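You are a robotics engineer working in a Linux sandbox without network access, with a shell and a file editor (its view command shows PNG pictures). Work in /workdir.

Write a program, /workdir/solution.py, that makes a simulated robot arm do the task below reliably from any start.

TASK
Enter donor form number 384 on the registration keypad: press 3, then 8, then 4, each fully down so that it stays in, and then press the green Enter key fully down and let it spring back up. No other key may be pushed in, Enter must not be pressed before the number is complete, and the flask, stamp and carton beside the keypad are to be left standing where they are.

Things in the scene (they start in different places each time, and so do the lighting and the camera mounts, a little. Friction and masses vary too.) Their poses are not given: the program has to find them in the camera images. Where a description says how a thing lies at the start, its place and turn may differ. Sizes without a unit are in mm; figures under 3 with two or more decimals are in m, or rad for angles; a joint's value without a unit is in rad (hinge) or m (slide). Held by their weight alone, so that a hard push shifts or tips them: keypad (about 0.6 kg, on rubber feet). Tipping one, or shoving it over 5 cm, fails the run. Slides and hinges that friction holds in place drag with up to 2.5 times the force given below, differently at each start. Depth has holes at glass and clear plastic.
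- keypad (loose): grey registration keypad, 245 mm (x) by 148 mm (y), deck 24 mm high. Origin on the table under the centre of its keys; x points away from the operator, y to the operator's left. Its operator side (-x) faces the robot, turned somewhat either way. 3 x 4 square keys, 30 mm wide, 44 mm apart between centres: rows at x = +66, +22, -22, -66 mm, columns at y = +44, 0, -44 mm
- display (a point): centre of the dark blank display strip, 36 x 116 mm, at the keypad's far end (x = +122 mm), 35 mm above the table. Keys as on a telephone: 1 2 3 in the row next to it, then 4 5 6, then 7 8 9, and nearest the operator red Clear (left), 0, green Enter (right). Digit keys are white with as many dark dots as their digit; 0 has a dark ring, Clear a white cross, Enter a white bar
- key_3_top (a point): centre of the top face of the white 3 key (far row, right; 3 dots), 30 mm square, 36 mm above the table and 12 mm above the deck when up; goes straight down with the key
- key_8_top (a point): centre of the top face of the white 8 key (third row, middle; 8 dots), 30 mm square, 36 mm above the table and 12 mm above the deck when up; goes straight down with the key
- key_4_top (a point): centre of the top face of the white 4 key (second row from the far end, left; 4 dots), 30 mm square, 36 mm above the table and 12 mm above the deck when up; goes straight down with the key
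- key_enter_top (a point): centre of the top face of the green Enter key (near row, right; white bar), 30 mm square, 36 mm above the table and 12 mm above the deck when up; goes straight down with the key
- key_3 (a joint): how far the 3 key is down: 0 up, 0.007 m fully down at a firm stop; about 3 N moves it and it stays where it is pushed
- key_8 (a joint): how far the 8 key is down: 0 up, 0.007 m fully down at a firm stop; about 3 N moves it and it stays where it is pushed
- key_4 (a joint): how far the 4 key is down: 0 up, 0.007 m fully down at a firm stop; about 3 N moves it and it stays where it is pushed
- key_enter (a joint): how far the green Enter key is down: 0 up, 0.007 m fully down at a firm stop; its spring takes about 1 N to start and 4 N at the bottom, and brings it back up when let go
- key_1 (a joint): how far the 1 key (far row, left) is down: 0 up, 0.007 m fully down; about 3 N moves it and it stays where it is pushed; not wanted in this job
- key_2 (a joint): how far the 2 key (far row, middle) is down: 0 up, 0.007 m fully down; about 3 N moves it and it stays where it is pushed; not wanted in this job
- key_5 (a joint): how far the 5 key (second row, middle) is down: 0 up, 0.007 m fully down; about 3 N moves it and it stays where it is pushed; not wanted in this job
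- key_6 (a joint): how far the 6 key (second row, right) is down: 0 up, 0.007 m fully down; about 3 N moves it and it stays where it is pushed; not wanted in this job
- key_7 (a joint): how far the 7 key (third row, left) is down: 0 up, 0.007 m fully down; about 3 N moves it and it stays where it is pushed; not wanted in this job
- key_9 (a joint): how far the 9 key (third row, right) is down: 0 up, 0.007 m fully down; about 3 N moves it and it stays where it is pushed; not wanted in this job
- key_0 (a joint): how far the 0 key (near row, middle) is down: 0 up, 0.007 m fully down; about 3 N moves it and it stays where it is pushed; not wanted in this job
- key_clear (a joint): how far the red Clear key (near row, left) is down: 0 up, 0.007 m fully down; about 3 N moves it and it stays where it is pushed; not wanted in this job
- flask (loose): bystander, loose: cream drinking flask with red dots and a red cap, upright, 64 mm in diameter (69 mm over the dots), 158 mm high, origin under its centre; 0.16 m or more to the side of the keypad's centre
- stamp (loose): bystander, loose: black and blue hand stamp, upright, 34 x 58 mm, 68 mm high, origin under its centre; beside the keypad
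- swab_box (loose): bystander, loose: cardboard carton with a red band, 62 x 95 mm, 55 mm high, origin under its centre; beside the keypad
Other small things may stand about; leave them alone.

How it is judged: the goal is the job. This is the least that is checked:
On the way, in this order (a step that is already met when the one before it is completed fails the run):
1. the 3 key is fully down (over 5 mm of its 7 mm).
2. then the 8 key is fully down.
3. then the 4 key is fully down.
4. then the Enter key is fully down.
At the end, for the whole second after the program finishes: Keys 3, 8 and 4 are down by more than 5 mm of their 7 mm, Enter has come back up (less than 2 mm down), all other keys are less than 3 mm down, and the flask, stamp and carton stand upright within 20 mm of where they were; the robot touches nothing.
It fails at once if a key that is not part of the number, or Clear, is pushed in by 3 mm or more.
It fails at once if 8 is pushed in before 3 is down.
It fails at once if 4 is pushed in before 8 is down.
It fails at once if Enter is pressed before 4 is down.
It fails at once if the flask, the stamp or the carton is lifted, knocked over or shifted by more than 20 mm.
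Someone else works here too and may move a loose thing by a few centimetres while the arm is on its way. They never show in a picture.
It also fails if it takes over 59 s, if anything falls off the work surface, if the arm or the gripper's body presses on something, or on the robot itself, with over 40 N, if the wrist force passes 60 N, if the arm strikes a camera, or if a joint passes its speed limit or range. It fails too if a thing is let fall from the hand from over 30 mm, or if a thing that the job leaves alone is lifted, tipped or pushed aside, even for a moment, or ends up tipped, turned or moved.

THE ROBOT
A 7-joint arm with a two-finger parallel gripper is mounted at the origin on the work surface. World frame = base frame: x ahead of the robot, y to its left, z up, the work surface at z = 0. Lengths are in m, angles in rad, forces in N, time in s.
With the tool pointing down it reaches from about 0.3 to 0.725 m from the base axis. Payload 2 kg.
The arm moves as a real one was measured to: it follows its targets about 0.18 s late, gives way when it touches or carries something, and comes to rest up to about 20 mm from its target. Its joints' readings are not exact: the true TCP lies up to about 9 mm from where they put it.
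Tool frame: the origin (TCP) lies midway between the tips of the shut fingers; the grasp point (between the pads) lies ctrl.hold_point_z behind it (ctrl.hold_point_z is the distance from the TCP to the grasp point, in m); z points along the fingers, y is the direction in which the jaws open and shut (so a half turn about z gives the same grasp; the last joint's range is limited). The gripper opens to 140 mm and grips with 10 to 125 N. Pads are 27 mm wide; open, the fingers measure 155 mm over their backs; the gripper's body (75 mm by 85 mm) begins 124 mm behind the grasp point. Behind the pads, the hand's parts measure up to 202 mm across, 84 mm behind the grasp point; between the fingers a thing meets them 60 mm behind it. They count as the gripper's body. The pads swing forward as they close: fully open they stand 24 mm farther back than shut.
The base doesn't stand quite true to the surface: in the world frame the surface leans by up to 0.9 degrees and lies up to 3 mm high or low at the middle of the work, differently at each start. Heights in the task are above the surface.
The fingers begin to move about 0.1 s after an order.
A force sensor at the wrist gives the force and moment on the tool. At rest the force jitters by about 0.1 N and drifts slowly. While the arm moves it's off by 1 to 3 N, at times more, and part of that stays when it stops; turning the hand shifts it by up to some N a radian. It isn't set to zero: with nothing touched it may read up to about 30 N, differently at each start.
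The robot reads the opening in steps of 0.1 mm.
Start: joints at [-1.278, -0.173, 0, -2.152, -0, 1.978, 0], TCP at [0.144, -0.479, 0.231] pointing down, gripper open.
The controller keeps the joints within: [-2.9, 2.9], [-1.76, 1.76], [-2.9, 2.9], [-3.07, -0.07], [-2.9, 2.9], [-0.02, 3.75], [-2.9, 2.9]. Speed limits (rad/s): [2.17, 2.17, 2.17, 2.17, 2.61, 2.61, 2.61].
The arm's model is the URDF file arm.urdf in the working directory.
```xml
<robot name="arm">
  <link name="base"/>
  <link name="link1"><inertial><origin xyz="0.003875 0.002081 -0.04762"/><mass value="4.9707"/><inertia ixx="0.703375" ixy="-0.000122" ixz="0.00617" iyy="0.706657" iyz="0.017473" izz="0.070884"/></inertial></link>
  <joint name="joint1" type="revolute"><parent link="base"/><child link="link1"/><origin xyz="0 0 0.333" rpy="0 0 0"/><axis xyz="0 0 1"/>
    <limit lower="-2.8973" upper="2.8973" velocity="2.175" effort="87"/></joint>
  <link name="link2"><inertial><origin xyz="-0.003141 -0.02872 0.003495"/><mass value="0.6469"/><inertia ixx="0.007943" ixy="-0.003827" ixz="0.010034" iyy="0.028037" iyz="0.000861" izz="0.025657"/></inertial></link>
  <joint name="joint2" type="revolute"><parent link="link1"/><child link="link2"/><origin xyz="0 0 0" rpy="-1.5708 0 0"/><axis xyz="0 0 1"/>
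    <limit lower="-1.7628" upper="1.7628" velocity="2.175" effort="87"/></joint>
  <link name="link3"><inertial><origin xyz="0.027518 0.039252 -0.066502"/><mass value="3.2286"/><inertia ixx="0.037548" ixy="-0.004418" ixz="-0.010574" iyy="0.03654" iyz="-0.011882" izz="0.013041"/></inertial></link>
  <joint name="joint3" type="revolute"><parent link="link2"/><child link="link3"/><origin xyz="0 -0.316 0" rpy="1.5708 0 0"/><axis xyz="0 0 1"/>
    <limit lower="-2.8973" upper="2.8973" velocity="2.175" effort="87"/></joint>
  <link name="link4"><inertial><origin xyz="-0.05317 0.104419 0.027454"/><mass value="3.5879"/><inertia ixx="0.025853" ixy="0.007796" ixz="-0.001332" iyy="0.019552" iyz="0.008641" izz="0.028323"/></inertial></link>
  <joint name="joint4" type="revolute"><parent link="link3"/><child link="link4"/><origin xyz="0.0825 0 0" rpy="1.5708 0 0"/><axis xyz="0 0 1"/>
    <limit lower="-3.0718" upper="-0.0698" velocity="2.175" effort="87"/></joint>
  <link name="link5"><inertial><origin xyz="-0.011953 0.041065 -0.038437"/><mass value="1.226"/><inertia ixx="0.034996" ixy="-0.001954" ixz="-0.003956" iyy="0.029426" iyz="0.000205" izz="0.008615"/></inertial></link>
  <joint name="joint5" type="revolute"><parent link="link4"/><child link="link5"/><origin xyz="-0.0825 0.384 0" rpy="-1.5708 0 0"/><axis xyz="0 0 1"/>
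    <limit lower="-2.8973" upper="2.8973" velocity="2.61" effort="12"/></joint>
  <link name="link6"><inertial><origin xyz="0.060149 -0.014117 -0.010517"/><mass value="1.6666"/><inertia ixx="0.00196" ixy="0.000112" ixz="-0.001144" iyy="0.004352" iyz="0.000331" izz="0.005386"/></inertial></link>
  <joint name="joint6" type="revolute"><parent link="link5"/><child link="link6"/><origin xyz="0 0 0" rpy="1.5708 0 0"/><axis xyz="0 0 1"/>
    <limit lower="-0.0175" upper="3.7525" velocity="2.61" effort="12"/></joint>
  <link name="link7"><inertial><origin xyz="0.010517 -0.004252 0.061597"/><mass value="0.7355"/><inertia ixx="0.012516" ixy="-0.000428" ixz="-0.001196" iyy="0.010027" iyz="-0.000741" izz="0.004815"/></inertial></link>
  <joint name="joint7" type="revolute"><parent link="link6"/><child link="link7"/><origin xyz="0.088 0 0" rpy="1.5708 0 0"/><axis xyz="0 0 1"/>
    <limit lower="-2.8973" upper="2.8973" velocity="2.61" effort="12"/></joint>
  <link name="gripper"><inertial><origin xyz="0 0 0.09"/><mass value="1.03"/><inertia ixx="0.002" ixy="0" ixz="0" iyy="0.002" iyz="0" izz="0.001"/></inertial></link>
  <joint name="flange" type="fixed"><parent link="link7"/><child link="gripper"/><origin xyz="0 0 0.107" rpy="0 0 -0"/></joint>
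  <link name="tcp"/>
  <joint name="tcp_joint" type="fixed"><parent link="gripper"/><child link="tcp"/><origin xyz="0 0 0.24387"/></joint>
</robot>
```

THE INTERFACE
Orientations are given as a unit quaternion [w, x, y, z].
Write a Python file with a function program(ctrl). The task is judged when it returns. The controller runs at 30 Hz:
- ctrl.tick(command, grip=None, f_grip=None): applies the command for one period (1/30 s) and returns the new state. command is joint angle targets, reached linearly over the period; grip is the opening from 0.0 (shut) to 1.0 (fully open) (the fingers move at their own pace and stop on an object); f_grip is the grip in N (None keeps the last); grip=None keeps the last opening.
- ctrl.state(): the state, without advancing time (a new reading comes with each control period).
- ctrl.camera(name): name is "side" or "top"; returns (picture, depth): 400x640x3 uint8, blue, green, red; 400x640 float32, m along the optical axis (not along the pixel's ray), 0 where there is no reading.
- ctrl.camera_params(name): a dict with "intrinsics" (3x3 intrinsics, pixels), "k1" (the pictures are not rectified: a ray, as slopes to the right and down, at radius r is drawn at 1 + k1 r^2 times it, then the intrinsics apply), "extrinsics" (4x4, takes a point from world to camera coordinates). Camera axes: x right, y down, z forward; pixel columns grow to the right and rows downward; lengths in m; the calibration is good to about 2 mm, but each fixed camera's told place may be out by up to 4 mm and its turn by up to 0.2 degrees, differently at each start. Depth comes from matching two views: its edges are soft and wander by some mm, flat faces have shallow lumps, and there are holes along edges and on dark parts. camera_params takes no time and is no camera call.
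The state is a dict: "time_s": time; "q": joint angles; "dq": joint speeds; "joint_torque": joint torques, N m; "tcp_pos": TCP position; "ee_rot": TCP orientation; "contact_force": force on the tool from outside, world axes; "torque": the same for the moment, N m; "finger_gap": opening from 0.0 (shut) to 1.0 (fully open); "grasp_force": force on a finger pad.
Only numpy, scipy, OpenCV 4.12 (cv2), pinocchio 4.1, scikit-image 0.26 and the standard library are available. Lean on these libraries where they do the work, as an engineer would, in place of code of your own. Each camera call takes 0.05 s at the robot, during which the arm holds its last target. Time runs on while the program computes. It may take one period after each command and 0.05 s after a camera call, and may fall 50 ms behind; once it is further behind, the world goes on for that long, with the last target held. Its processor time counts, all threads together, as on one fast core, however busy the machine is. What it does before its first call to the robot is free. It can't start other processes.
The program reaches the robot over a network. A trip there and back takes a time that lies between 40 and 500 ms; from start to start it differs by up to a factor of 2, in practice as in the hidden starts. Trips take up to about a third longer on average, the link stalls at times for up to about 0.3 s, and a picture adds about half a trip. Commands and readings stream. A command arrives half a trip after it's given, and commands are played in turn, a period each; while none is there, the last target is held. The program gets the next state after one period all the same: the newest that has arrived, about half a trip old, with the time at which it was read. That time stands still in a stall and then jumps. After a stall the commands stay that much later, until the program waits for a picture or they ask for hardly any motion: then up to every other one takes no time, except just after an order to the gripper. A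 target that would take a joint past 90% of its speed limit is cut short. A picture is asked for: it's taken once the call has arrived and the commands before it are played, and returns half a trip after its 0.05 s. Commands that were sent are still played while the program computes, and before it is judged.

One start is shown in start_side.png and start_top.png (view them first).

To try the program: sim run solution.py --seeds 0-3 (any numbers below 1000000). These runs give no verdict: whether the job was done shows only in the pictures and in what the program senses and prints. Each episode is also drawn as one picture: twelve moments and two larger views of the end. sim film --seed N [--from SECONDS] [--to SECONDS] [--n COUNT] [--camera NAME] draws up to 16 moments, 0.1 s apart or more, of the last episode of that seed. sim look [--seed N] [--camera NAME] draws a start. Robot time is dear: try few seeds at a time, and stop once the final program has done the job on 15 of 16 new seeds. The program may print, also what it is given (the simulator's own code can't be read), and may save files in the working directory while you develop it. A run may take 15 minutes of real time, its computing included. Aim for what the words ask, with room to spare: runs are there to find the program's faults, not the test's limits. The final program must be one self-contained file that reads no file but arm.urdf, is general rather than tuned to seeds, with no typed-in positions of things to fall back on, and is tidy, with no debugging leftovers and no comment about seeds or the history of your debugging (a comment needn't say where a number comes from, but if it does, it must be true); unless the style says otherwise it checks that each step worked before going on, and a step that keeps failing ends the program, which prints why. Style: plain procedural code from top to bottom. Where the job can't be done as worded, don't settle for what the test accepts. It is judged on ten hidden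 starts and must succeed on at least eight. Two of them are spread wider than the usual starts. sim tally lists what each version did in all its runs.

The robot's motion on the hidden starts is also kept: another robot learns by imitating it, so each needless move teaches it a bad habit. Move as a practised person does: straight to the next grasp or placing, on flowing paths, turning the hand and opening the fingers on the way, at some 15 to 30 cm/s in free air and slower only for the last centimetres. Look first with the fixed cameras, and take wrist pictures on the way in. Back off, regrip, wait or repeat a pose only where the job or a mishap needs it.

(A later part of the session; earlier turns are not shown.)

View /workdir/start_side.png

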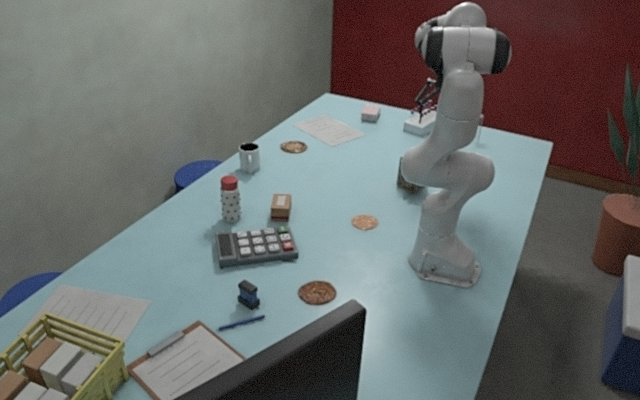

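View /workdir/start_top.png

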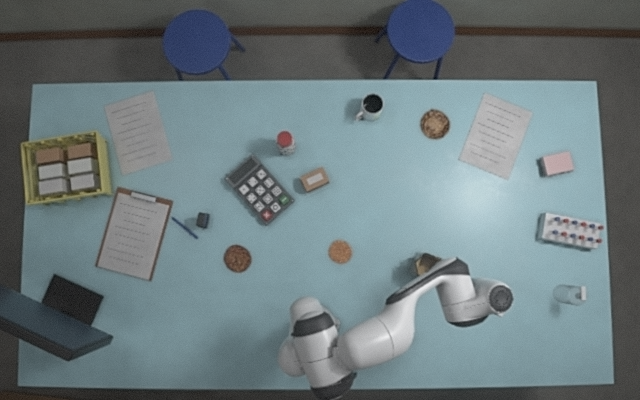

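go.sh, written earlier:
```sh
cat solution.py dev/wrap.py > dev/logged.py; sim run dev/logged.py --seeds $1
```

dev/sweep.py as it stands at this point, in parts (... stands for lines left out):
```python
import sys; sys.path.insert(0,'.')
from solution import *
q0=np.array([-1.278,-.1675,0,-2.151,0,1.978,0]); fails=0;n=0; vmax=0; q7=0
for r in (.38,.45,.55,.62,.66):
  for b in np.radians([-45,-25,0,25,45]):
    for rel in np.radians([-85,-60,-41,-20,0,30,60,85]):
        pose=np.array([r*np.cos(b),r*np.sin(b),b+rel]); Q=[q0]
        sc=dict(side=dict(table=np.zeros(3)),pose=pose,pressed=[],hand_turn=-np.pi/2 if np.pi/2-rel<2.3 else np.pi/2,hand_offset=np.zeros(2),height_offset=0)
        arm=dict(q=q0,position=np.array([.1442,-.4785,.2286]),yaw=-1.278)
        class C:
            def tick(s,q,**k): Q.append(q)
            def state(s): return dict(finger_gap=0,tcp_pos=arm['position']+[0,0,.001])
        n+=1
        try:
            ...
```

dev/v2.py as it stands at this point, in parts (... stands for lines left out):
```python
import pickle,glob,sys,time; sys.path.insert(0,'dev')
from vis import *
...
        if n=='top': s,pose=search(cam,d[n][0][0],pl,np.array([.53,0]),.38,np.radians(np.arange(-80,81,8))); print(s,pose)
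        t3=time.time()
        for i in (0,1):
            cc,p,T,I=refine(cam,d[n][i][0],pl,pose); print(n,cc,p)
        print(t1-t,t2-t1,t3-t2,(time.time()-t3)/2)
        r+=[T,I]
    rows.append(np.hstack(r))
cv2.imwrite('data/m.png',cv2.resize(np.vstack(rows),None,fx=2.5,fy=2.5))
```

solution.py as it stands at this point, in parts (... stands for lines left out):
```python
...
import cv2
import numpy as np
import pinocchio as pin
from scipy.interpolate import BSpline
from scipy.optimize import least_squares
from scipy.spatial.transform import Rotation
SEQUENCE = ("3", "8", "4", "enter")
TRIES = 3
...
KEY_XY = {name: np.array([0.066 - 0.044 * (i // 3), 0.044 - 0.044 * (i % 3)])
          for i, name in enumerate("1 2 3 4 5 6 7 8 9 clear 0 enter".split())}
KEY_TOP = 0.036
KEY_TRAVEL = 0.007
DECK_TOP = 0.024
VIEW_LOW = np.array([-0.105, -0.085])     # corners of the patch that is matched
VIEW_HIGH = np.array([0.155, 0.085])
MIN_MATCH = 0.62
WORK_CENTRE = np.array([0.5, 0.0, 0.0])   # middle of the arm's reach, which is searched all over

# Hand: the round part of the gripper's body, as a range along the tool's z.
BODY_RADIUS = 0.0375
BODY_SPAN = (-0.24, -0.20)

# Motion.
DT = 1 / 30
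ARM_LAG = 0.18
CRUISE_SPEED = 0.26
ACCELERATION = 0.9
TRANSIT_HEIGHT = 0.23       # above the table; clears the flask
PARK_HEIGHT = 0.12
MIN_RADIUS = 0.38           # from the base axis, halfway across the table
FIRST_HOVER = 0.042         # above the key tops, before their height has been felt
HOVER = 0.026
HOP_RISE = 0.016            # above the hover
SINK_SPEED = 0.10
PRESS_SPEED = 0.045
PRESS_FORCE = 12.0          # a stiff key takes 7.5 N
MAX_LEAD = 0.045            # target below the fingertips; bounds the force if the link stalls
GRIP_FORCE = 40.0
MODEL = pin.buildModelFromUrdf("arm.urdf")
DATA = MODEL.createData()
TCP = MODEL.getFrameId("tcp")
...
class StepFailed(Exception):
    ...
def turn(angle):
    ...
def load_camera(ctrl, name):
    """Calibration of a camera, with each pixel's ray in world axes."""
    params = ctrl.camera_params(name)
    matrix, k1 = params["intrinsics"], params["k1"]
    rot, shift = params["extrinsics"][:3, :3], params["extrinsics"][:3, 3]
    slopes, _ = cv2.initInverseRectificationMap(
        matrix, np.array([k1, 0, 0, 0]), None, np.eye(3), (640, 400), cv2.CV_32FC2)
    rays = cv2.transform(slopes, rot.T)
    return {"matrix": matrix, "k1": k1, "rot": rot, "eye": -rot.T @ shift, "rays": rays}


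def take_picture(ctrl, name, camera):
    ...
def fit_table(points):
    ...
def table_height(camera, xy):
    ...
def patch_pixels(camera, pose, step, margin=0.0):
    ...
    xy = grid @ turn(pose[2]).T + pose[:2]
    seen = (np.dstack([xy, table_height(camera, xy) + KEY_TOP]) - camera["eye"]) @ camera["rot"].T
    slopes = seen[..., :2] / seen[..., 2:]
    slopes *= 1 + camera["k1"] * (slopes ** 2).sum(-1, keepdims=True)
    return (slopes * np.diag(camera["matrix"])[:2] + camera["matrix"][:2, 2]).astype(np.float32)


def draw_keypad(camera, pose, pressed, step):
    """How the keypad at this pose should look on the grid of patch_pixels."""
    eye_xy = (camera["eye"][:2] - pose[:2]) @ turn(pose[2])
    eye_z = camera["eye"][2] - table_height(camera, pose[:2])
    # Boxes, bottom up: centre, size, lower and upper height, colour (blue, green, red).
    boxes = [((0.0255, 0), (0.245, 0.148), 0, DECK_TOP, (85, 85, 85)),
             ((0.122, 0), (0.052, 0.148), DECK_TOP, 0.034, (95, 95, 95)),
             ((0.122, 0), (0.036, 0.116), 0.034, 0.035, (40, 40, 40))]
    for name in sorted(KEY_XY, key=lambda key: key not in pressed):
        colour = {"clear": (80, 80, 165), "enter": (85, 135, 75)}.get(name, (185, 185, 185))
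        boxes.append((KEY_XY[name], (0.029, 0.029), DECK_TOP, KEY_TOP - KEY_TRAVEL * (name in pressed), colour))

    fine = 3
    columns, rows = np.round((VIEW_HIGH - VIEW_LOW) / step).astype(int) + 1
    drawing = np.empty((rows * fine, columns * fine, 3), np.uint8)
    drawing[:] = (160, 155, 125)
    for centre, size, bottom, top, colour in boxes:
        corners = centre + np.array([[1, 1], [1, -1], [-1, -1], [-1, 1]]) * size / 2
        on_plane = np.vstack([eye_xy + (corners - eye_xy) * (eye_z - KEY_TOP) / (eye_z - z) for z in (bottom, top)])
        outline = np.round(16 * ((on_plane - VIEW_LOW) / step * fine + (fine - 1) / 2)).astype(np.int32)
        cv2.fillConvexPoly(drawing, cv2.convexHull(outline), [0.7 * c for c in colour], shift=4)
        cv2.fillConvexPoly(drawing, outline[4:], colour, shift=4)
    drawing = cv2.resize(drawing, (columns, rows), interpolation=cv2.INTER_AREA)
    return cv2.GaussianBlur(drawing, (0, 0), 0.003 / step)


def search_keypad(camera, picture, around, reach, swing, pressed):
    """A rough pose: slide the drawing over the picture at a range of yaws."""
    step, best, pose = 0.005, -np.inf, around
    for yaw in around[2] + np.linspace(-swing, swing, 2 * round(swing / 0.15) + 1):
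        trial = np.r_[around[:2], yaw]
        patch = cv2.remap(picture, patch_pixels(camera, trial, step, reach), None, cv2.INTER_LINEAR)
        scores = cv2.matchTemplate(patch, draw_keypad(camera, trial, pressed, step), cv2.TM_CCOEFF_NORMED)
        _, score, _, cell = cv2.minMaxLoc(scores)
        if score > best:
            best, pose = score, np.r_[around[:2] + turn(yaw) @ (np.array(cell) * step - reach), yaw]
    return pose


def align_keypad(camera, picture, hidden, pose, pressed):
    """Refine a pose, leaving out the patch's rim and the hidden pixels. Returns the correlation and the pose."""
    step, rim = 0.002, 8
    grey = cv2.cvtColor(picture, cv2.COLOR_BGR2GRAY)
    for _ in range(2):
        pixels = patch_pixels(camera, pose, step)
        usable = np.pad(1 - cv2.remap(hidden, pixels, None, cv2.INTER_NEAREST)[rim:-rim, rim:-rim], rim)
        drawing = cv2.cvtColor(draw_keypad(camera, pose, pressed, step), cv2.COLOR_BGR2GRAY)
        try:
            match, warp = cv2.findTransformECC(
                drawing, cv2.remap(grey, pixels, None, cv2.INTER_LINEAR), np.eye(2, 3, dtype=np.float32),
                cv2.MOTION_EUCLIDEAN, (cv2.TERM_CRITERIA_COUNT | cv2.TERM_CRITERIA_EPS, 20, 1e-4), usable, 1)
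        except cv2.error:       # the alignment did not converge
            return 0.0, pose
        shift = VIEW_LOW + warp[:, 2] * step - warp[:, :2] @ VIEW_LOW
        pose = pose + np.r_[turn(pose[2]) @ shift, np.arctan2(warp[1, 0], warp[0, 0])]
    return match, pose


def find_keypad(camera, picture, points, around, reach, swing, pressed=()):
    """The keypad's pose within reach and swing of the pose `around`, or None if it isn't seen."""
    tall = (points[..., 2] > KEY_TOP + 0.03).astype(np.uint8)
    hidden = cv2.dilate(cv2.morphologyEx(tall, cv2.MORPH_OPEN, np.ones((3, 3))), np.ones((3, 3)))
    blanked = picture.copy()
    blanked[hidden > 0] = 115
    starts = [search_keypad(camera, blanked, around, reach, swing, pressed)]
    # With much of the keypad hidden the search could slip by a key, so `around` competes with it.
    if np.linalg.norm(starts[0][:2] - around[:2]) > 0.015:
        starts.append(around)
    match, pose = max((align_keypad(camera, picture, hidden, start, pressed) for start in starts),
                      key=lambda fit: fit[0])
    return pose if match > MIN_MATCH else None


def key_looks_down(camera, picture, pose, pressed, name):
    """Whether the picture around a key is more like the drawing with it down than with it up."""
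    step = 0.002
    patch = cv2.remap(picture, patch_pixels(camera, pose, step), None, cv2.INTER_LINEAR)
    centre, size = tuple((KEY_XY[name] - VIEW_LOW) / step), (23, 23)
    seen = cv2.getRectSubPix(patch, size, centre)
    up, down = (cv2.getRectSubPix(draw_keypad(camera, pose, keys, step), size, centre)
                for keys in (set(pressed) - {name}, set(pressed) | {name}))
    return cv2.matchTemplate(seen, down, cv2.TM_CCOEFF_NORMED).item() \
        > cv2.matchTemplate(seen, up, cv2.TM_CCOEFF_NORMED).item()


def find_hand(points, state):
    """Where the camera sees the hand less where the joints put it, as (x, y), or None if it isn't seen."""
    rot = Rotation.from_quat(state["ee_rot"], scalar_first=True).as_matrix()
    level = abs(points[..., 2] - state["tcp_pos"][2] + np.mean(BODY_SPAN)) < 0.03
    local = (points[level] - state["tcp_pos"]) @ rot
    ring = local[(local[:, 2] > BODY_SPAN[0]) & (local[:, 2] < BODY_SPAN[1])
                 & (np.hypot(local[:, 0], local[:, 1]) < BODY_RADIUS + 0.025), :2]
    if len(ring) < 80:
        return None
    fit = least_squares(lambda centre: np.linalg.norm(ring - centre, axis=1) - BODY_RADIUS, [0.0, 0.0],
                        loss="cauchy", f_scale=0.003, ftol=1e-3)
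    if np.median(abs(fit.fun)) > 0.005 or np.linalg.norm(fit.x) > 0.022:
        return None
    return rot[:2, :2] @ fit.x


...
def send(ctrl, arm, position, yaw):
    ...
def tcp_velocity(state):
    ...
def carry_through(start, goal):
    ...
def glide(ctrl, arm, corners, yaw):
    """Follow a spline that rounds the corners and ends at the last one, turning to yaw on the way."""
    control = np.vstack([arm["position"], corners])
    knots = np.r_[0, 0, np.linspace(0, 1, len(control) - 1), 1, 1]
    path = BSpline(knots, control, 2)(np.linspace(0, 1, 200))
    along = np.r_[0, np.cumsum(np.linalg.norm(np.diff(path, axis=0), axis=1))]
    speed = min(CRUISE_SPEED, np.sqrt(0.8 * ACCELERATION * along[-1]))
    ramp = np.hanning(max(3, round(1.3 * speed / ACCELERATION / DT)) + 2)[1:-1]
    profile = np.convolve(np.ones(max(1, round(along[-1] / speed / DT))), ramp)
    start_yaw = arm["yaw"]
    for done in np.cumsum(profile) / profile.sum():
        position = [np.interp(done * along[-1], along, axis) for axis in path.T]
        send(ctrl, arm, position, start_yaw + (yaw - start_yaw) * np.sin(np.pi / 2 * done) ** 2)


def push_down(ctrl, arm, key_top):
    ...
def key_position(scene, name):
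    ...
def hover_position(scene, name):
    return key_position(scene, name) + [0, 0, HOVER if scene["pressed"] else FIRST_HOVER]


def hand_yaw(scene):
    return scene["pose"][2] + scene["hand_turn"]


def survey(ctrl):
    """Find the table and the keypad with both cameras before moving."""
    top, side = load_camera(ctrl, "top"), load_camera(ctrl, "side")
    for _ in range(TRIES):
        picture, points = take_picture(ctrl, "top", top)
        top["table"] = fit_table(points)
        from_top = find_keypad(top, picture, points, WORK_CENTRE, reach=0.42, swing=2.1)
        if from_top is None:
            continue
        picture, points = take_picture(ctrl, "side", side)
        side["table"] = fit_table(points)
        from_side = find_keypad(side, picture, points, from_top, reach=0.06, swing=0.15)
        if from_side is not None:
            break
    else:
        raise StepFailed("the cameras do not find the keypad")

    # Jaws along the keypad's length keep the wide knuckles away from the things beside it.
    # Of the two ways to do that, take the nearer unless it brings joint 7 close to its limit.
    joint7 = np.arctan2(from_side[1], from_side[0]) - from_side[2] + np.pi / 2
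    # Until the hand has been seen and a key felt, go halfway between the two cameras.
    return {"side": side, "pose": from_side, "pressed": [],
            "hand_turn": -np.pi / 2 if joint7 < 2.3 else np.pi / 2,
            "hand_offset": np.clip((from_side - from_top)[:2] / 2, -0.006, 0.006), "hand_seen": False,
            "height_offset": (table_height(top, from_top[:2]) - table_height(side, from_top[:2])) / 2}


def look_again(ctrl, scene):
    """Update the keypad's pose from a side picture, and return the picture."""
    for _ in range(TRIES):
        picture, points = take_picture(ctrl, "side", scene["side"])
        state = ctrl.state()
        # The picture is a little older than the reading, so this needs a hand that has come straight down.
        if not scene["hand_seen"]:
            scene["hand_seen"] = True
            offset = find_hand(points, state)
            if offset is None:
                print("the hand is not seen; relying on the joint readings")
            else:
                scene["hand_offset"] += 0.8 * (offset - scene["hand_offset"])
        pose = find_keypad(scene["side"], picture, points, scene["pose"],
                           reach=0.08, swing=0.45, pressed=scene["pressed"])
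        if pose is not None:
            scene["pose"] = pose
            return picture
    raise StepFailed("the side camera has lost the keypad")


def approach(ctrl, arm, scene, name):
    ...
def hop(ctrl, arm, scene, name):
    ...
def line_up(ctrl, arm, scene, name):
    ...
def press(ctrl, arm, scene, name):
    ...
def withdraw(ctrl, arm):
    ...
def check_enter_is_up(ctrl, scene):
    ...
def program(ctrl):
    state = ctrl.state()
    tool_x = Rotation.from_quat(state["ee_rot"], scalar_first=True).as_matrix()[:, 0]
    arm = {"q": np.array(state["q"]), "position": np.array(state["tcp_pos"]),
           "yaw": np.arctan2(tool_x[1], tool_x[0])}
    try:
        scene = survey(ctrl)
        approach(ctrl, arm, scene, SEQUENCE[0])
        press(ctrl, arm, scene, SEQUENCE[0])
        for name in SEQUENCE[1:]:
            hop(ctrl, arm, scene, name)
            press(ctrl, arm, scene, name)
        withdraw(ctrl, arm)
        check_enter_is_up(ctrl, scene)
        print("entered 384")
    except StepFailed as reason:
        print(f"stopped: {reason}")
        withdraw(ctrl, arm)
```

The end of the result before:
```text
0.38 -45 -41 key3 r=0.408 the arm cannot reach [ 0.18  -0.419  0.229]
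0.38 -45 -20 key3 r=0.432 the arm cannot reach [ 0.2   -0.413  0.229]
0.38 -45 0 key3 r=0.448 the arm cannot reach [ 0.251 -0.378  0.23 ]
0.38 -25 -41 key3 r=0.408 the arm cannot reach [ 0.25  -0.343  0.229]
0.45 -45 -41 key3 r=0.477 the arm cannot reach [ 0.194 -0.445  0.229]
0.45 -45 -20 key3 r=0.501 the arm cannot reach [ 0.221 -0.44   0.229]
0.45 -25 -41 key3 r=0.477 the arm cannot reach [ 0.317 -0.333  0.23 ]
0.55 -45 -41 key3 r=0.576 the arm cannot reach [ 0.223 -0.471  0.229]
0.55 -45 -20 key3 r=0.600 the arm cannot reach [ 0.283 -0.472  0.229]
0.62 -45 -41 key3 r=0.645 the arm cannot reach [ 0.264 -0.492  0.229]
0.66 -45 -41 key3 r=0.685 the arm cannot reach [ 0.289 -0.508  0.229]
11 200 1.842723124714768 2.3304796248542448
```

```bash
cd /workdir; python - <<'E'
s=open('solution.py').read()
def rep(a,b):
    global s
    assert s.count(a)==1,a
    s=s.replace(a,b)
rep("ACCELERATION = 0.9\n","ACCELERATION = 0.9\nTURN_SPEED = 1.2\n")
rep('''    profile = np.convolve(np.ones(max(1, round(along[-1] / speed / DT))), ramp)
    start_yaw = arm["yaw"]
''','''    start_yaw = arm["yaw"]
    duration = max(along[-1] / speed, np.pi / 2 * abs(yaw - start_yaw) / TURN_SPEED, DT)
    profile = np.convolve(np.ones(round(duration / DT)), ramp)
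''')
rep('''def survey(ctrl):''','''def choose_hand_turn(pose, present_yaw):
    """The hand's yaw on the keypad. Jaws along its length keep the knuckles away from the things beside it.

    Of the two ways to do that, take the nearer unless it brings joint 7 close to its limit.
    """
    bearing = np.arctan2(pose[1], pose[0])
    allowed = [angle for angle in (-np.pi / 2, np.pi / 2) if abs(bearing - pose[2] - angle) < 2.3]
    return min(allowed, key=lambda angle: abs(pose[2] + angle - present_yaw))


def survey(ctrl, arm):''')
rep('''    # Jaws along the keypad's length keep the wide knuckles away from the things beside it.
    # Of the two ways to do that, take the nearer unless it brings joint 7 close to its limit.
    joint7 = np.arctan2(from_side[1], from_side[0]) - from_side[2] + np.pi / 2
''','')
rep('''"hand_turn": -np.pi / 2 if joint7 < 2.3 else np.pi / 2,''','''"hand_turn": choose_hand_turn(from_side, arm["yaw"]),''')
rep("scene = survey(ctrl)","scene = survey(ctrl, arm)")
open('solution.py','w').write(s)
E
sed -i 's|hand_turn=-np.pi/2 if np.pi/2-rel<2.3 else np.pi/2|hand_turn=choose_hand_turn(pose,-1.278)|' dev/sweep.py; python dev/sweep.py
cat > dev/by.py <<'E'
import pickle,glob,sys; sys.path.insert(0,'.')
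from solution import *
rows=[]
for f in sorted(glob.glob('data/r_*'))[-int(sys.argv[1]):]:
    L=pickle.load(open(f,'rb'))
    class C:
        def camera_params(s,n): return L['params'][n]
    cam=load_camera(C(),'side'); cam['table']=np.zeros(3)
    S=[p for p in L['pics'] if p[0]=='side']; pose=[e[3] for e in L['ev'] if e[0]=='find_keypad'][1]
    c=patch_pixels(cam,pose,.005).reshape(-1,2).mean(0)-[0,12]
    a,b=[cv2.getRectSubPix(S[i][2][0],(190,140),(float(c[0]),float(c[1]))) for i in (0,-1)]
    rows.append(cv2.resize(np.hstack([b,cv2.convertScaleAbs(cv2.absdiff(a,b),alpha=3)]),None,fx=2,fy=2,interpolation=cv2.INTER_CUBIC))
cv2.imwrite('data/by.png',np.vstack([np.hstack(rows[i:i+2]) for i in range(0,len(rows),2)]))
E
md5sum solution.py; bash dev/go.sh 100-107 | grep -v drawn; python dev/chk.py 8; python dev/by.py 8
```

View /workdir/data/by.png

```text
0 200 1.721250588966261 2.330479624854245
0d5ae7ca22a49817335421a9b2aecf24  solution.py
seed 100: ran (15.42 s, 0.29 s of it while the program computed)
  peaks (forces smoothed over 0.04 s; joint_speed as a share of its limit): {'wrist_N': 21.32, 'joint_speed': 0.43}
  printed:
    key 3: down, stop +5.4 mm from the expected height
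    key 8: down, stop -0.2 mm from the expected height
    key 4: down, stop +0.7 mm from the expected height
    key enter: down, stop -1.3 mm from the expected height
    entered 384
seed 101: ran (15.52 s, 0.31 s of it while the program computed)
  peaks (forces smoothed over 0.04 s; joint_speed as a share of its limit): {'wrist_N': 23.05, 'joint_speed': 0.39}
  printed:
    key 3: down, stop +5.1 mm from the expected height
    key 8: down, stop -0.4 mm from the expected height
    key 4: down, stop +0.3 mm from the expected height
    key enter: down, stop -0.7 mm from the expected height
    entered 384
seed 102: ran (6.77 s, 0.33 s of it while the program computed)
  peaks (forces smoothed over 0.04 s; joint_speed as a share of its limit): {'wrist_N': 1.99, 'joint_speed': 0.31}
  printed:
    stopped: the side camera has lost the keypad
seed 103: ran (15.05 s, 0.31 s of it while the program computed)
  peaks (forces smoothed over 0.04 s; joint_speed as a share of its limit): {'wrist_N': 20.92, 'joint_speed': 0.39}
  printed:
    key 3: down, stop +3.6 mm from the expected height
    key 8: down, stop -0.9 mm from the expected height
    key 4: down, stop +0.2 mm from the expected height
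    key enter: down, stop -0.6 mm from the expected height
    entered 384
seed 104: ran (14.48 s, 0.32 s of it while the program computed)
  peaks (forces smoothed over 0.04 s; joint_speed as a share of its limit): {'wrist_N': 19.44, 'joint_speed': 0.4}
  printed:
    key 3: down, stop +7.6 mm from the expected height
    key 8: down, stop -0.0 mm from the expected height
    key 4: down, stop +0.6 mm from the expected height
    key enter: down, stop -1.2 mm from the expected height
    entered 384
seed 105: ran (15.18 s, 0.26 s of it while the program computed)
  peaks (forces smoothed over 0.04 s; joint_speed as a share of its limit): {'wrist_N': 24.84, 'joint_speed': 0.34}
  printed:
    key 3: down, stop +3.3 mm from the expected height
    key 8: down, stop -0.6 mm from the expected height
    key 4: down, stop +0.4 mm from the expected height
    key enter: down, stop -0.6 mm from the expected height
    entered 384
seed 106: ran (15.42 s, 0.33 s of it while the program computed)
  peaks (forces smoothed over 0.04 s; joint_speed as a share of its limit): {'wrist_N': 21.25, 'joint_speed': 0.37}
  printed:
    key 3: down, stop -0.2 mm from the expected height
    key 8: down, stop -0.1 mm from the expected height
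    key 4: down, stop +0.3 mm from the expected height
    key enter: down, stop -0.8 mm from the expected height
    entered 384
seed 107: ran (14.74 s, 0.39 s of it while the program computed)
  peaks (forces smoothed over 0.04 s; joint_speed as a share of its limit): {'wrist_N': 20.34, 'joint_speed': 0.35}
  printed:
    key 3: down, stop +5.7 mm from the expected height
    key 8: down, stop -0.5 mm from the expected height
    key 4: down, stop +0.4 mm from the expected height
    key enter: down, stop -1.0 mm from the expected height
    entered 384
8 run
data/r_1799215366701.pkl pose [ 552.6  -79.4 -193.3] lost 3 moves ['10'] hand [-1.6 -2.7]
   servo miss ticks []
END LOST
   key depth 1:-0.5 2:0.0 3:0.0 4:-0.5 5:0.0 6:0.0 7:0.0 8:0.0 9:0.0 clear:0.0 0:0.0 enter:0.0

data/r_1799215386245.pkl pose [ 518.7 -164.5 -134.2] lost 0 moves ['3', '1', '0', '0', '1', '1'] hand [-5.6  4.8]
   servo miss [-0.7  1.4] [-0.1 -0.3] [-1.6  0.3] [-1.2  0.1] ticks [39, 32, 35, 34]
   key depth 1:0.5 2:0.5 3:7.5 4:6.0 5:1.5 6:2.0 7:0.5 8:6.0 9:0.5 clear:0.5 0:0.5 enter:-0.5

data/r_1799215386588.pkl pose [ 561.2 -149.3 -279.8] lost 0 moves ['4', '1', '1', '1', '1', '0'] hand [-2.5  1.5]
   servo miss [-1.6 -0.2] [-0.2  0.4] [-2.7  0.4] [-1.3 -0.1] ticks [42, 35, 34, 35]
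   key depth 1:0.5 2:0.5 3:6.5 4:6.0 5:0.5 6:0.5 7:0.5 8:5.5 9:0.5 clear:1.0 0:0.5 enter:0.5

data/r_1799215389297.pkl pose [ 576.7   10.8 -794.7] lost 0 moves ['9', '1', '1', '1', '1', '1'] hand [-6.4 -0.1]
   servo miss [-2.5  0.4] [-0.8 -1.5] [-3.   0.3] [-0.5 -0.5] ticks [38, 35, 33, 34]
   key depth 1:1.0 2:-0.5 3:7.5 4:7.5 5:1.0 6:-0.5 7:0.5 8:7.0 9:0.0 clear:0.0 0:-0.5 enter:0.0

data/r_1799215403013.pkl pose [ 522.4  118.4 -618.1] lost 0 moves ['1', '0', '0', '1', '1', '0'] hand [-3.9 -1.8]
   servo miss [-1.  -0.2] [-0.2 -1.3] [-2.5 -0. ] [-0.  -0.8] ticks [34, 30, 31, 31]
   key depth 1:0.5 2:0.5 3:6.5 4:6.5 5:0.5 6:0.0 7:0.0 8:6.5 9:0.0 clear:0.5 0:0.0 enter:0.0

data/r_1799215419149.pkl pose [488.2 -11.6 -75.4] lost 0 moves ['7', '1', '0', '1', '1', '0'] hand [0.6 0.5]
   servo miss [-0.5  0.5] [-0.6  0.5] [-1.1  0.5] [-0.5 -0.6] ticks [36, 29, 34, 29]
   key depth 1:-0.5 2:0.0 3:7.0 4:6.0 5:0.5 6:1.5 7:0.0 8:5.5 9:-0.5 clear:0.0 0:0.5 enter:1.0

data/r_1799215419729.pkl pose [ 541.2 -185.7 -430.4] lost 0 moves ['10', '0', '0', '0', '2', '0'] hand [-5.2  5.2]
   servo miss [-0.6  0.3] [-0.3  0.2] [-2.   0.8] [-1.2  0.1] ticks [39, 31, 34, 35]
   key depth 1:0.5 2:0.0 3:7.0 4:6.5 5:0.5 6:0.5 7:0.5 8:5.5 9:1.0 clear:0.0 0:0.5 enter:0.5

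data/r_1799215421136.pkl pose [527.8 119.3  84.5] lost 0 moves ['9', '0', '2', '1', '0', '0'] hand [-4.3 -1.4]
   servo miss [-1.2 -0.3] [-0.2 -1. ] [-2.4 -0.4] [-0.2  0.6] ticks [32, 34, 30, 37]
   key depth 1:0.0 2:0.5 3:7.5 4:6.0 5:1.0 6:0.0 7:0.0 8:6.5 9:0.5 clear:0.5 0:0.5 enter:1.0
```

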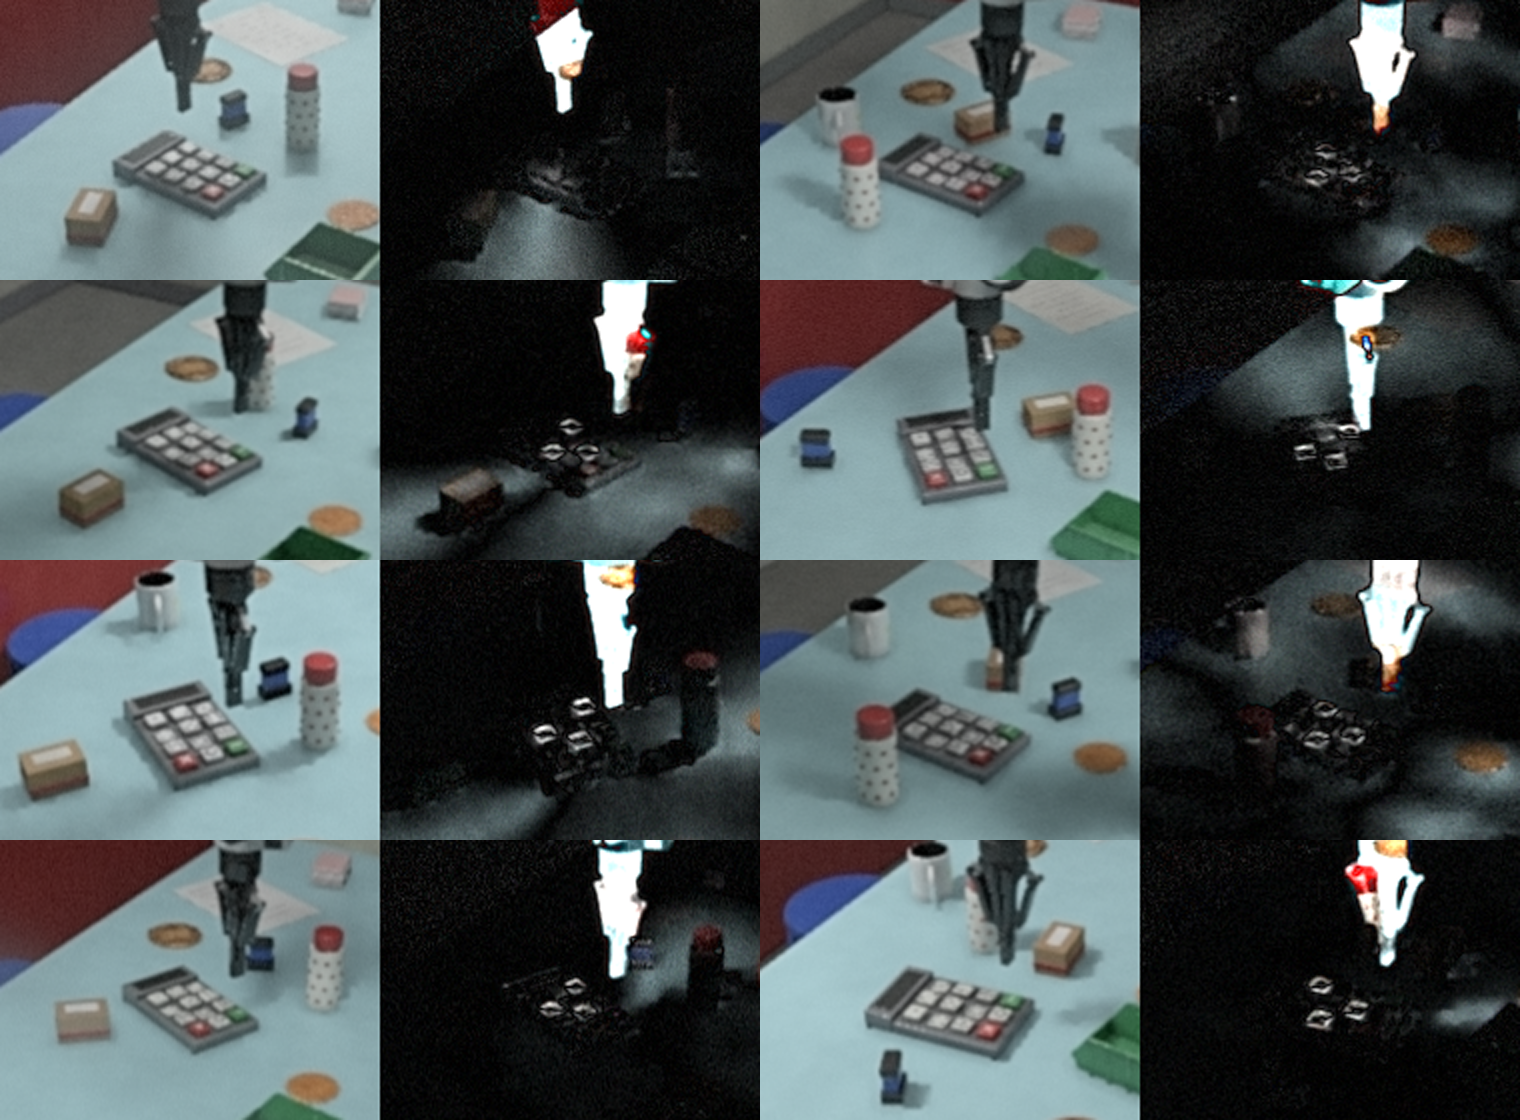

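```bash
cd /workdir; cat > dev/a10.py <<'E'
import pickle,glob,sys,time; sys.path.insert(0,'.'); sys.path.insert(0,'dev')
from solution import *
import solution as S
np.set_printoptions(precision=2,suppress=True,linewidth=220)
tiles=[]
for f in sorted(glob.glob('data/r_*')):
    L=pickle.load(open(f,'rb'))
    class C:
        def camera_params(s,n): return L['params'][n]
    poses=[e[3] for e in L['ev'] if e[0]=='find_keypad']; ms=[]
    for j,p in enumerate(L['pics'][:3]):
        if j<2: cam=load_camera(C(),p[0])
        P=cam['rays']*p[2][1][...,None]+cam['eye'].astype('f4')
        if j<2: cam['table']=fit_table(P); pose=poses[j]
        tall = (P[..., 2] > KEY_TOP + 0.03).astype(np.uint8)
        h = cv2.dilate(cv2.morphologyEx(tall, cv2.MORPH_OPEN, np.ones((3, 3))), np.ones((3, 3)))
        ms.append(align_keypad(cam,p[2][0],h,pose,())[0])
    print(f,np.array(ms))
    t=cv2.remap(p[2][0],patch_pixels(cam,pose,.001),None,cv2.INTER_CUBIC); cv2.putText(t,'%.2f'%ms[2],(5,20),0,.6,(0,255,255),2); tiles.append(t)
tiles+=[tiles[0]*0]*(-len(tiles)%5)
cv2.imwrite('data/m.png',np.vstack([np.hstack(tiles[i:i+5]) for i in range(0,len(tiles),5)]))
E
python dev/a10.py
```

View /workdir/data/m.png

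```text
data/r_1799214700587.pkl [0.93 0.94 0.94]
data/r_1799214703854.pkl [0.93 0.92 0.91]
data/r_1799214799246.pkl [0.9 0.9 0.9]
data/r_1799214799829.pkl [0.92 0.84 0.8 ]
data/r_1799214800077.pkl [0.9  0.83 0.82]
data/r_1799214802350.pkl [0.93 0.92 0.92]
data/r_1799214852852.pkl [0.91 0.86 0.84]
data/r_1799214853424.pkl [0.92 0.94 0.92]
data/r_1799215164823.pkl [0.93 0.92 0.91]
data/r_1799215171237.pkl [0.91 0.87 0.84]
data/r_1799215275172.pkl [0.9  0.79 0.72]
data/r_1799215278130.pkl [0.92 0.77 0.76]
data/r_1799215279447.pkl [0.91 0.71 0.64]
data/r_1799215280859.pkl [0.93 0.91 0.91]
data/r_1799215366701.pkl [0.92 0.69 0.6 ]
data/r_1799215386245.pkl [0.86 0.86 0.84]
data/r_1799215386588.pkl [0.89 0.8  0.85]
data/r_1799215389297.pkl [0.91 0.9  0.87]
data/r_1799215403013.pkl [0.91 0.84 0.83]
data/r_1799215419149.pkl [0.91 0.83 0.81]
data/r_1799215419729.pkl [0.93 0.92 0.93]
data/r_1799215421136.pkl [0.86 0.85 0.83]
```

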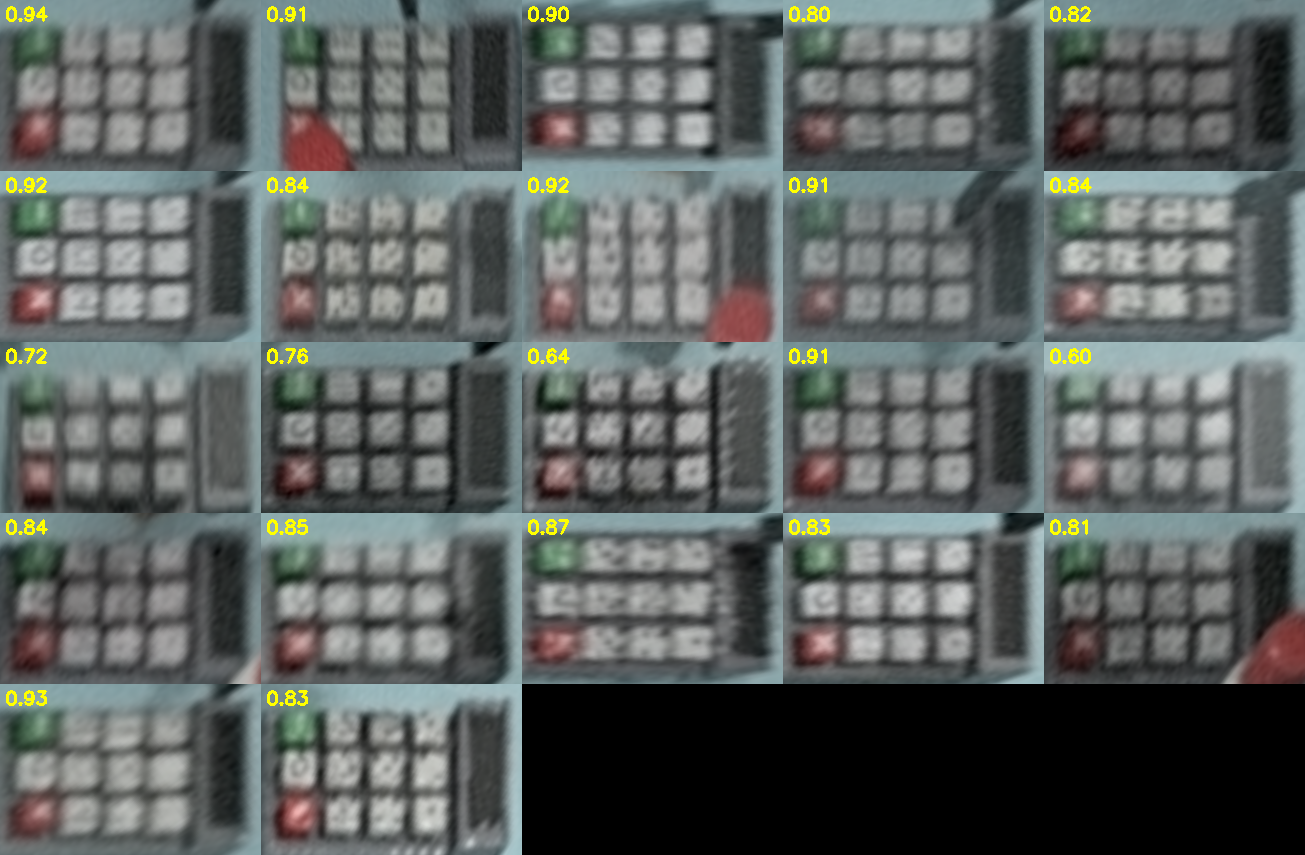

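```bash
cd /workdir; cp solution.py dev/v1.py; python - <<'E'
s=open('solution.py').read()
def rep(a,b):
    global s
    assert s.count(a)==1,a
    s=s.replace(a,b)
rep("MIN_MATCH = 0.62\n","MIN_MATCH = 0.7\n")
rep('''
# Hand: the round''','''
# First guess at the colours (blue, green, red): one row for each part's top, then one for its sides.
PARTS = {"table": (160, 155, 125), "deck": (85, 85, 85), "bezel": (95, 95, 95), "display": (50, 50, 50),
         "digit": (185, 185, 185), "clear": (80, 80, 165), "enter": (85, 135, 75)}
PALETTE = np.float32([np.multiply(colour, shade) for colour in PARTS.values() for shade in (1.0, 0.7)])

# Hand: the round''')
rep('''"eye": -rot.T @ shift, "rays": rays}''','''"eye": -rot.T @ shift, "rays": rays, "palette": PALETTE}''')
a=s.index("def draw_keypad("); b=s.index("def search_keypad(")
s=s[:a]+'''def draw_keypad(camera, pose, pressed, step, palette):
    """How the keypad at this pose should look on the grid of patch_pixels."""
    eye_xy = (camera["eye"][:2] - pose[:2]) @ turn(pose[2])
    eye_z = camera["eye"][2] - table_height(camera, pose[:2])
    # Boxes, bottom up: part, centre, size, lower and upper height.
    boxes = [("deck", (0.0255, 0), (0.245, 0.148), 0, DECK_TOP),
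             ("bezel", (0.122, 0), (0.052, 0.148), DECK_TOP, 0.034),
             ("display", (0.122, 0), (0.036, 0.116), 0.034, 0.035)]
    for name in sorted(KEY_XY, key=lambda key: key not in pressed):
        boxes.append(("digit" if name.isdigit() else name, KEY_XY[name], (0.029, 0.029),
                      DECK_TOP, KEY_TOP - KEY_TRAVEL * (name in pressed)))

    fine = round(step / 0.001)
    columns, rows = np.round((VIEW_HIGH - VIEW_LOW) / step).astype(int) + 1
    faces = np.zeros((rows * fine, columns * fine), np.uint8)
    for part, centre, size, bottom, top in boxes:
        corners = centre + np.array([[1, 1], [1, -1], [-1, -1], [-1, 1]]) * size / 2
        on_plane = np.vstack([eye_xy + (corners - eye_xy) * (eye_z - KEY_TOP) / (eye_z - z) for z in (bottom, top)])
        outline = np.round(16 * ((on_plane - VIEW_LOW) / step * fine + (fine - 1) / 2)).astype(np.int32)
        top_face = 2 * list(PARTS).index(part)
        cv2.fillConvexPoly(faces, cv2.convexHull(outline), top_face + 1, shift=4)
        cv2.fillConvexPoly(faces, outline[4:], top_face, shift=4)
    drawing = cv2.resize(palette.take(faces, axis=0), (columns, rows), interpolation=cv2.INTER_AREA)
    return cv2.GaussianBlur(drawing, (0, 0), 0.003 / step)


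def cut_patch(camera, picture, pose, step, margin=0.0):
    return cv2.remap(picture, patch_pixels(camera, pose, step, margin), None, cv2.INTER_LINEAR).astype(np.float32)


'''+s[b:]
a=s.index("def search_keypad("); b=s.index("def find_hand(")
s=s[:a]+'''def search_keypad(camera, picture, around, reach, swing, pressed):
    """A rough pose: slide the drawing over the picture at a range of yaws."""
    step, best, pose = 0.005, -np.inf, around
    for yaw in around[2] + np.linspace(-swing, swing, 2 * round(swing / 0.15) + 1):
        trial = np.r_[around[:2], yaw]
        scores = cv2.matchTemplate(cut_patch(camera, picture, trial, step, reach),
                                   draw_keypad(camera, trial, pressed, step, camera["palette"]), cv2.TM_CCOEFF_NORMED)
        _, score, _, cell = cv2.minMaxLoc(scores)
        if score > best:
            best, pose = score, np.r_[around[:2] + turn(yaw) @ (np.array(cell) * step - reach), yaw]
    return pose


def align_keypad(camera, picture, hidden, pose, pressed):
    """Refine a pose, leaving out the patch's rim and the hidden pixels. Returns (correlation, pose, palette).

    Glare and shade change the keypad's colours greatly, so they are fitted in turn with the pose.
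    """
    step, rim = 0.002, 6
    palette, unit = camera["palette"], np.eye(len(PALETTE), dtype=np.float32)
    for fit_colours in (False, True, True):
        patch = cut_patch(camera, picture, pose, step)
        usable = np.pad(cut_patch(camera, hidden, pose, step)[rim:-rim, rim:-rim] == 0, rim)
        shares = draw_keypad(camera, pose, pressed, step, unit)
        if fit_colours:
            seen = shares[usable]
            palette = np.linalg.solve(seen.T @ seen + 5 * unit, seen.T @ patch[usable] + 5 * palette)
        try:
            match, warp = cv2.findTransformECC(
                cv2.cvtColor(shares @ palette, cv2.COLOR_BGR2GRAY), cv2.cvtColor(patch, cv2.COLOR_BGR2GRAY),
                np.eye(2, 3, dtype=np.float32), cv2.MOTION_EUCLIDEAN,
                (cv2.TERM_CRITERIA_COUNT | cv2.TERM_CRITERIA_EPS, 20, 1e-4), usable.astype(np.uint8), 1)
        except cv2.error:       # the alignment did not converge
            return 0.0, pose, palette
        shift = VIEW_LOW + warp[:, 2] * step - warp[:, :2] @ VIEW_LOW
        pose = pose + np.r_[turn(pose[2]) @ shift, np.arctan2(warp[1, 0], warp[0, 0])]
    return match, pose, palette


def find_keypad(camera, picture, points, around, reach, swing, pressed=()):
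    """The keypad's pose within reach and swing of the pose `around`, or None if it isn't seen."""
    tall = (points[..., 2] > KEY_TOP + 0.03).astype(np.uint8)
    hidden = cv2.dilate(cv2.morphologyEx(tall, cv2.MORPH_OPEN, np.ones((3, 3))), np.ones((3, 3)))
    blanked = picture.copy()
    blanked[hidden > 0] = camera["palette"][::2].mean()
    starts = [search_keypad(camera, blanked, around, reach, swing, pressed)]
    # With much of the keypad hidden the search could slip by a key, so a nearby `around` competes with it.
    if 0.015 < np.linalg.norm(starts[0][:2] - around[:2]) < 0.1:
        starts.append(around)
    match, pose, palette = max((align_keypad(camera, picture, hidden, start, pressed) for start in starts),
                               key=lambda fit: fit[0])
    if match < MIN_MATCH:
        return None
    camera["palette"] = palette
    return pose


def key_looks_down(camera, picture, pose, pressed, name):
    """Whether the picture around a key is more like the drawing with it down than with it up."""
    step = 0.002
    centre, size = tuple((KEY_XY[name] - VIEW_LOW) / step), (23, 23)
    seen = cv2.getRectSubPix(cut_patch(camera, picture, pose, step), size, centre)
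    up, down = (cv2.getRectSubPix(draw_keypad(camera, pose, keys, step, camera["palette"]), size, centre)
                for keys in (set(pressed) - {name}, set(pressed) | {name}))
    return cv2.matchTemplate(seen, down, cv2.TM_CCOEFF_NORMED).item() \\
        > cv2.matchTemplate(seen, up, cv2.TM_CCOEFF_NORMED).item()


'''+s[b:]
rep("from_top, reach=0.06, swing=0.15)","from_top, reach=0.02, swing=0.0)")
open('solution.py','w').write(s)
E
cat > dev/a11.py <<'E'
import pickle,glob,sys,time; sys.path.insert(0,'.'); sys.path.insert(0,'dev')
import solution as S
from solution import *
np.set_printoptions(precision=2,suppress=True,linewidth=220)
rng=np.random.default_rng(0); al=S.align_keypad; rec=[]
def spy(*a): r=al(*a); rec.append(r); return r
S.align_keypad=spy
for f in sorted(glob.glob('data/r_*')):
    L=pickle.load(open(f,'rb')); it=iter(L['pics'])
    class C:
        def camera_params(s,n): return L['params'][n]
        def camera(s,n): return next(it)[2]
    rec.clear(); t=time.time(); sc=survey(C(),dict(yaw=-1.28)); t=time.time()-t; m0=[r[0] for r in rec]
    old=[e[3] for e in L['ev'] if e[0]=='find_keypad'][1]; d0=(sc['pose']-old)*1e3
    cam=sc['side']; ms=[]; wrong=[]; bad=0; mv=[]; done=[e for e in L['ev'] if e[0]=='push_down']
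    for n,i,(im,de),s in L['pics'][2:]:
        pr=SEQUENCE[:min(3,len({tuple(np.round(e[4][:2]/.03)) for e in done if e[2]<=i}))]
        P=cam['rays']*de[...,None]+cam['eye'].astype('f4'); pal=cam['palette']
        rec.clear(); t2=time.time(); p=find_keypad(cam,im,P,sc['pose'],.08,.45,pr); t2=time.time()-t2; ms.append(max(r[0] for r in rec)); keep=cam['palette']
        mv.append(np.linalg.norm((p-sc['pose'])*[1,1,.08])*1e3); sc['pose']=p
        for k in range(7):
            a=rng.uniform(0,7); d=rng.uniform(.02,.065); cam['palette']=pal; rec.clear()
            dd=np.r_[turn(p[2]+k*np.pi/2)[:,0]*.044,0] if k<4 else [d*np.cos(a),d*np.sin(a),rng.uniform(-.4,.4)]
            r=find_keypad(cam,im,P,p+dd,.08,.45,pr)
            if r is None or np.linalg.norm((r-p)*[1,1,.08])>.003: bad+=1
            if k<4: wrong.append(ms[-1]-min(x[0] for x in rec))
        cam['palette']=keep
    print('survey',np.array(m0),'vs old',d0,'min look %.2f'%min(ms),'gap to off-by-one %.2f'%min(wrong),'bad',bad,'max step %.1f'%max(mv),[k for k in KEY_XY if key_looks_down(cam,im,p,pr,k)],'t %.2f %.3f'%(t,t2))
E
OPENBLAS_NUM_THREADS=1 python dev/a11.py
```

```text
survey [0.95 0.95] vs old [-0.29  0.02  2.74] min look 0.93 gap to off-by-one -0.00 bad 0 max step 1.2 ['3', '4', '8'] t 0.70 0.045
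survey [0.94 0.93] vs old [ 0.21  0.15 -1.81] min look 0.88 gap to off-by-one -0.00 bad 0 max step 0.9 ['3', '4', '8'] t 0.79 0.044
survey [0.95 0.95] vs old [-0.38  0.75  3.77] min look 0.91 gap to off-by-one -0.00 bad 0 max step 3.4 ['3', '4', '6', '8'] t 0.55 0.043
survey [0.94 0.59 0.93] vs old [-0.99  1.44  2.35] min look 0.86 gap to off-by-one -0.00 bad 0 max step 1.9 ['3', '4', '8'] t 0.57 0.040
survey [0.9  0.93] vs old [-1.29  1.72  4.83] min look 0.92 gap to off-by-one -0.00 bad 0 max step 1.7 ['3', '4', '8'] t 0.88 0.048
survey [0.95 0.95] vs old [-0.93  0.77  3.54] min look 0.90 gap to off-by-one -0.00 bad 0 max step 2.4 ['3', '4', '8'] t 0.61 0.075
survey [0.92 0.94] vs old [-1.37  0.47  1.22] min look 0.90 gap to off-by-one -0.00 bad 0 max step 1.2 ['3', '4', '8'] t 0.58 0.047
survey [0.94 0.52 0.95] vs old [ 0.69 -1.19 -1.9 ] min look 0.86 gap to off-by-one -0.00 bad 0 max step 1.7 ['3', '4', '8'] t 0.62 0.050
survey [0.93 0.   0.95] vs old [-1.16  1.54  3.14] min look 0.89 gap to off-by-one -0.00 bad 0 max step 1.9 ['3', '4', '8'] t 0.97 0.039
survey [0.95 0.   0.93] vs old [-0.71  1.05 -1.29] min look 0.89 gap to off-by-one -0.00 bad 0 max step 3.0 ['3', '4', '8'] t 0.60 0.051
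survey [0.95 0.94] vs old [-1.04  0.88 -9.02] min look 0.90 gap to off-by-one 0.00 bad 0 max step 0.8 ['3', '4', '8'] t 0.63 0.044
survey [0.96 0.95] vs old [-0.68  2.29 -1.78] min look 0.94 gap to off-by-one 0.11 bad 0 max step 0.5 ['3', '4', '8'] t 0.86 0.049
survey [0.95 0.95] vs old [-1.68  2.27 -0.63] min look 0.91 gap to off-by-one 0.00 bad 0 max step 0.5 ['3', '4', '8'] t 0.86 0.046
survey [0.95 0.95] vs old [-1.03  1.16  4.54] min look 0.88 gap to off-by-one -0.00 bad 0 max step 0.9 ['3', '4', '8'] t 0.58 0.041
survey [0.94 0.   0.96] vs old [-1.03  2.08 -2.65] min look 0.92 gap to off-by-one 0.04 bad 0 max step 0.4 [] t 0.59 0.047
survey [0.9  0.92] vs old [-1.28  0.71  1.38] min look 0.89 gap to off-by-one -0.00 bad 0 max step 1.0 ['3', '4', '8'] t 0.62 0.047
survey [0.94 0.94] vs old [-1.39  2.31 -7.96] min look 0.90 gap to off-by-one -0.00 bad 0 max step 1.2 ['3', '4', '8'] t 0.90 0.045
survey [0.94 0.   0.94] vs old [-0.55  0.18 -0.36] min look 0.89 gap to off-by-one -0.00 bad 0 max step 1.0 ['3', '4', '8'] t 0.75 0.046
survey [0.95 0.95] vs old [-0.16  1.64 -5.84] min look 0.92 gap to off-by-one -0.00 bad 0 max step 0.8 ['3', '4', '8'] t 0.54 0.045
survey [0.92 0.   0.94] vs old [-1.55  0.48 -0.98] min look 0.92 gap to off-by-one -0.00 bad 0 max step 0.7 ['3', '4', '8'] t 0.70 0.037
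survey [0.94 0.95] vs old [-0.88  1.15  1.9 ] min look 0.90 gap to off-by-one -0.00 bad 0 max step 1.6 ['3', '4', '8'] t 0.48 0.038
survey [0.94 0.95] vs old [-0.78  0.1   3.01] min look 0.91 gap to off-by-one 0.00 bad 0 max step 0.8 ['3', '4', '8'] t 0.59 0.048
```

```bash
cd /workdir; python - <<'E'
s=open('solution.py').read()
def rep(a,b):
    global s
    assert s.count(a)==1,a
    s=s.replace(a,b)
rep("reach, swing, pressed=()):","reach, swing, pressed=(), last_pose=None):")
rep('''so a nearby `around` competes with it.
    if 0.015 < np.linalg.norm(starts[0][:2] - around[:2]) < 0.1:
        starts.append(around)''','''so the last pose competes with it.
    if last_pose is not None and np.linalg.norm(starts[0][:2] - last_pose[:2]) > 0.015:
        starts.append(last_pose)''')
rep('''pressed=scene["pressed"])''','''pressed=scene["pressed"], last_pose=scene["pose"])''')
open('solution.py','w').write(s)
s=open('dev/a11.py').read()
s=s.replace("p+dd,.08,.45,pr)","p+dd,.08,.45,pr,p+dd)").replace("min(x[0] for x in rec))","max([0]+[x[0] for x in rec if np.linalg.norm((x[1]-p)[:2])>.005]))").replace("range(7)","range(4)")
open('dev/a11.py','w').write(s)
E
OPENBLAS_NUM_THREADS=1 python dev/a11.py | grep -o "gap.*bad [0-9]*" | sort | head -4; awk 'length>120' solution.py; md5sum solution.py; sim run solution.py --seeds 102
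```

```text
gap to off-by-one 0.04 bad 0
gap to off-by-one 0.04 bad 0
gap to off-by-one 0.06 bad 0
gap to off-by-one 0.06 bad 0
3690aa996030147e332444cbfec16c22  solution.py
seed 102: ran (14.36 s, 0.29 s of it while the program computed)
  peaks (forces smoothed over 0.04 s; joint_speed as a share of its limit): {'wrist_N': 21.79, 'joint_speed': 0.36}
  printed:
    key 3: down, stop +1.7 mm from the expected height
    key 8: down, stop -0.5 mm from the expected height
    key 4: down, stop +0.5 mm from the expected height
    key enter: down, stop -1.2 mm from the expected height
    entered 384
seed 102 drawn, picture: /workdir/pics/film_27_102.png
1 run
```

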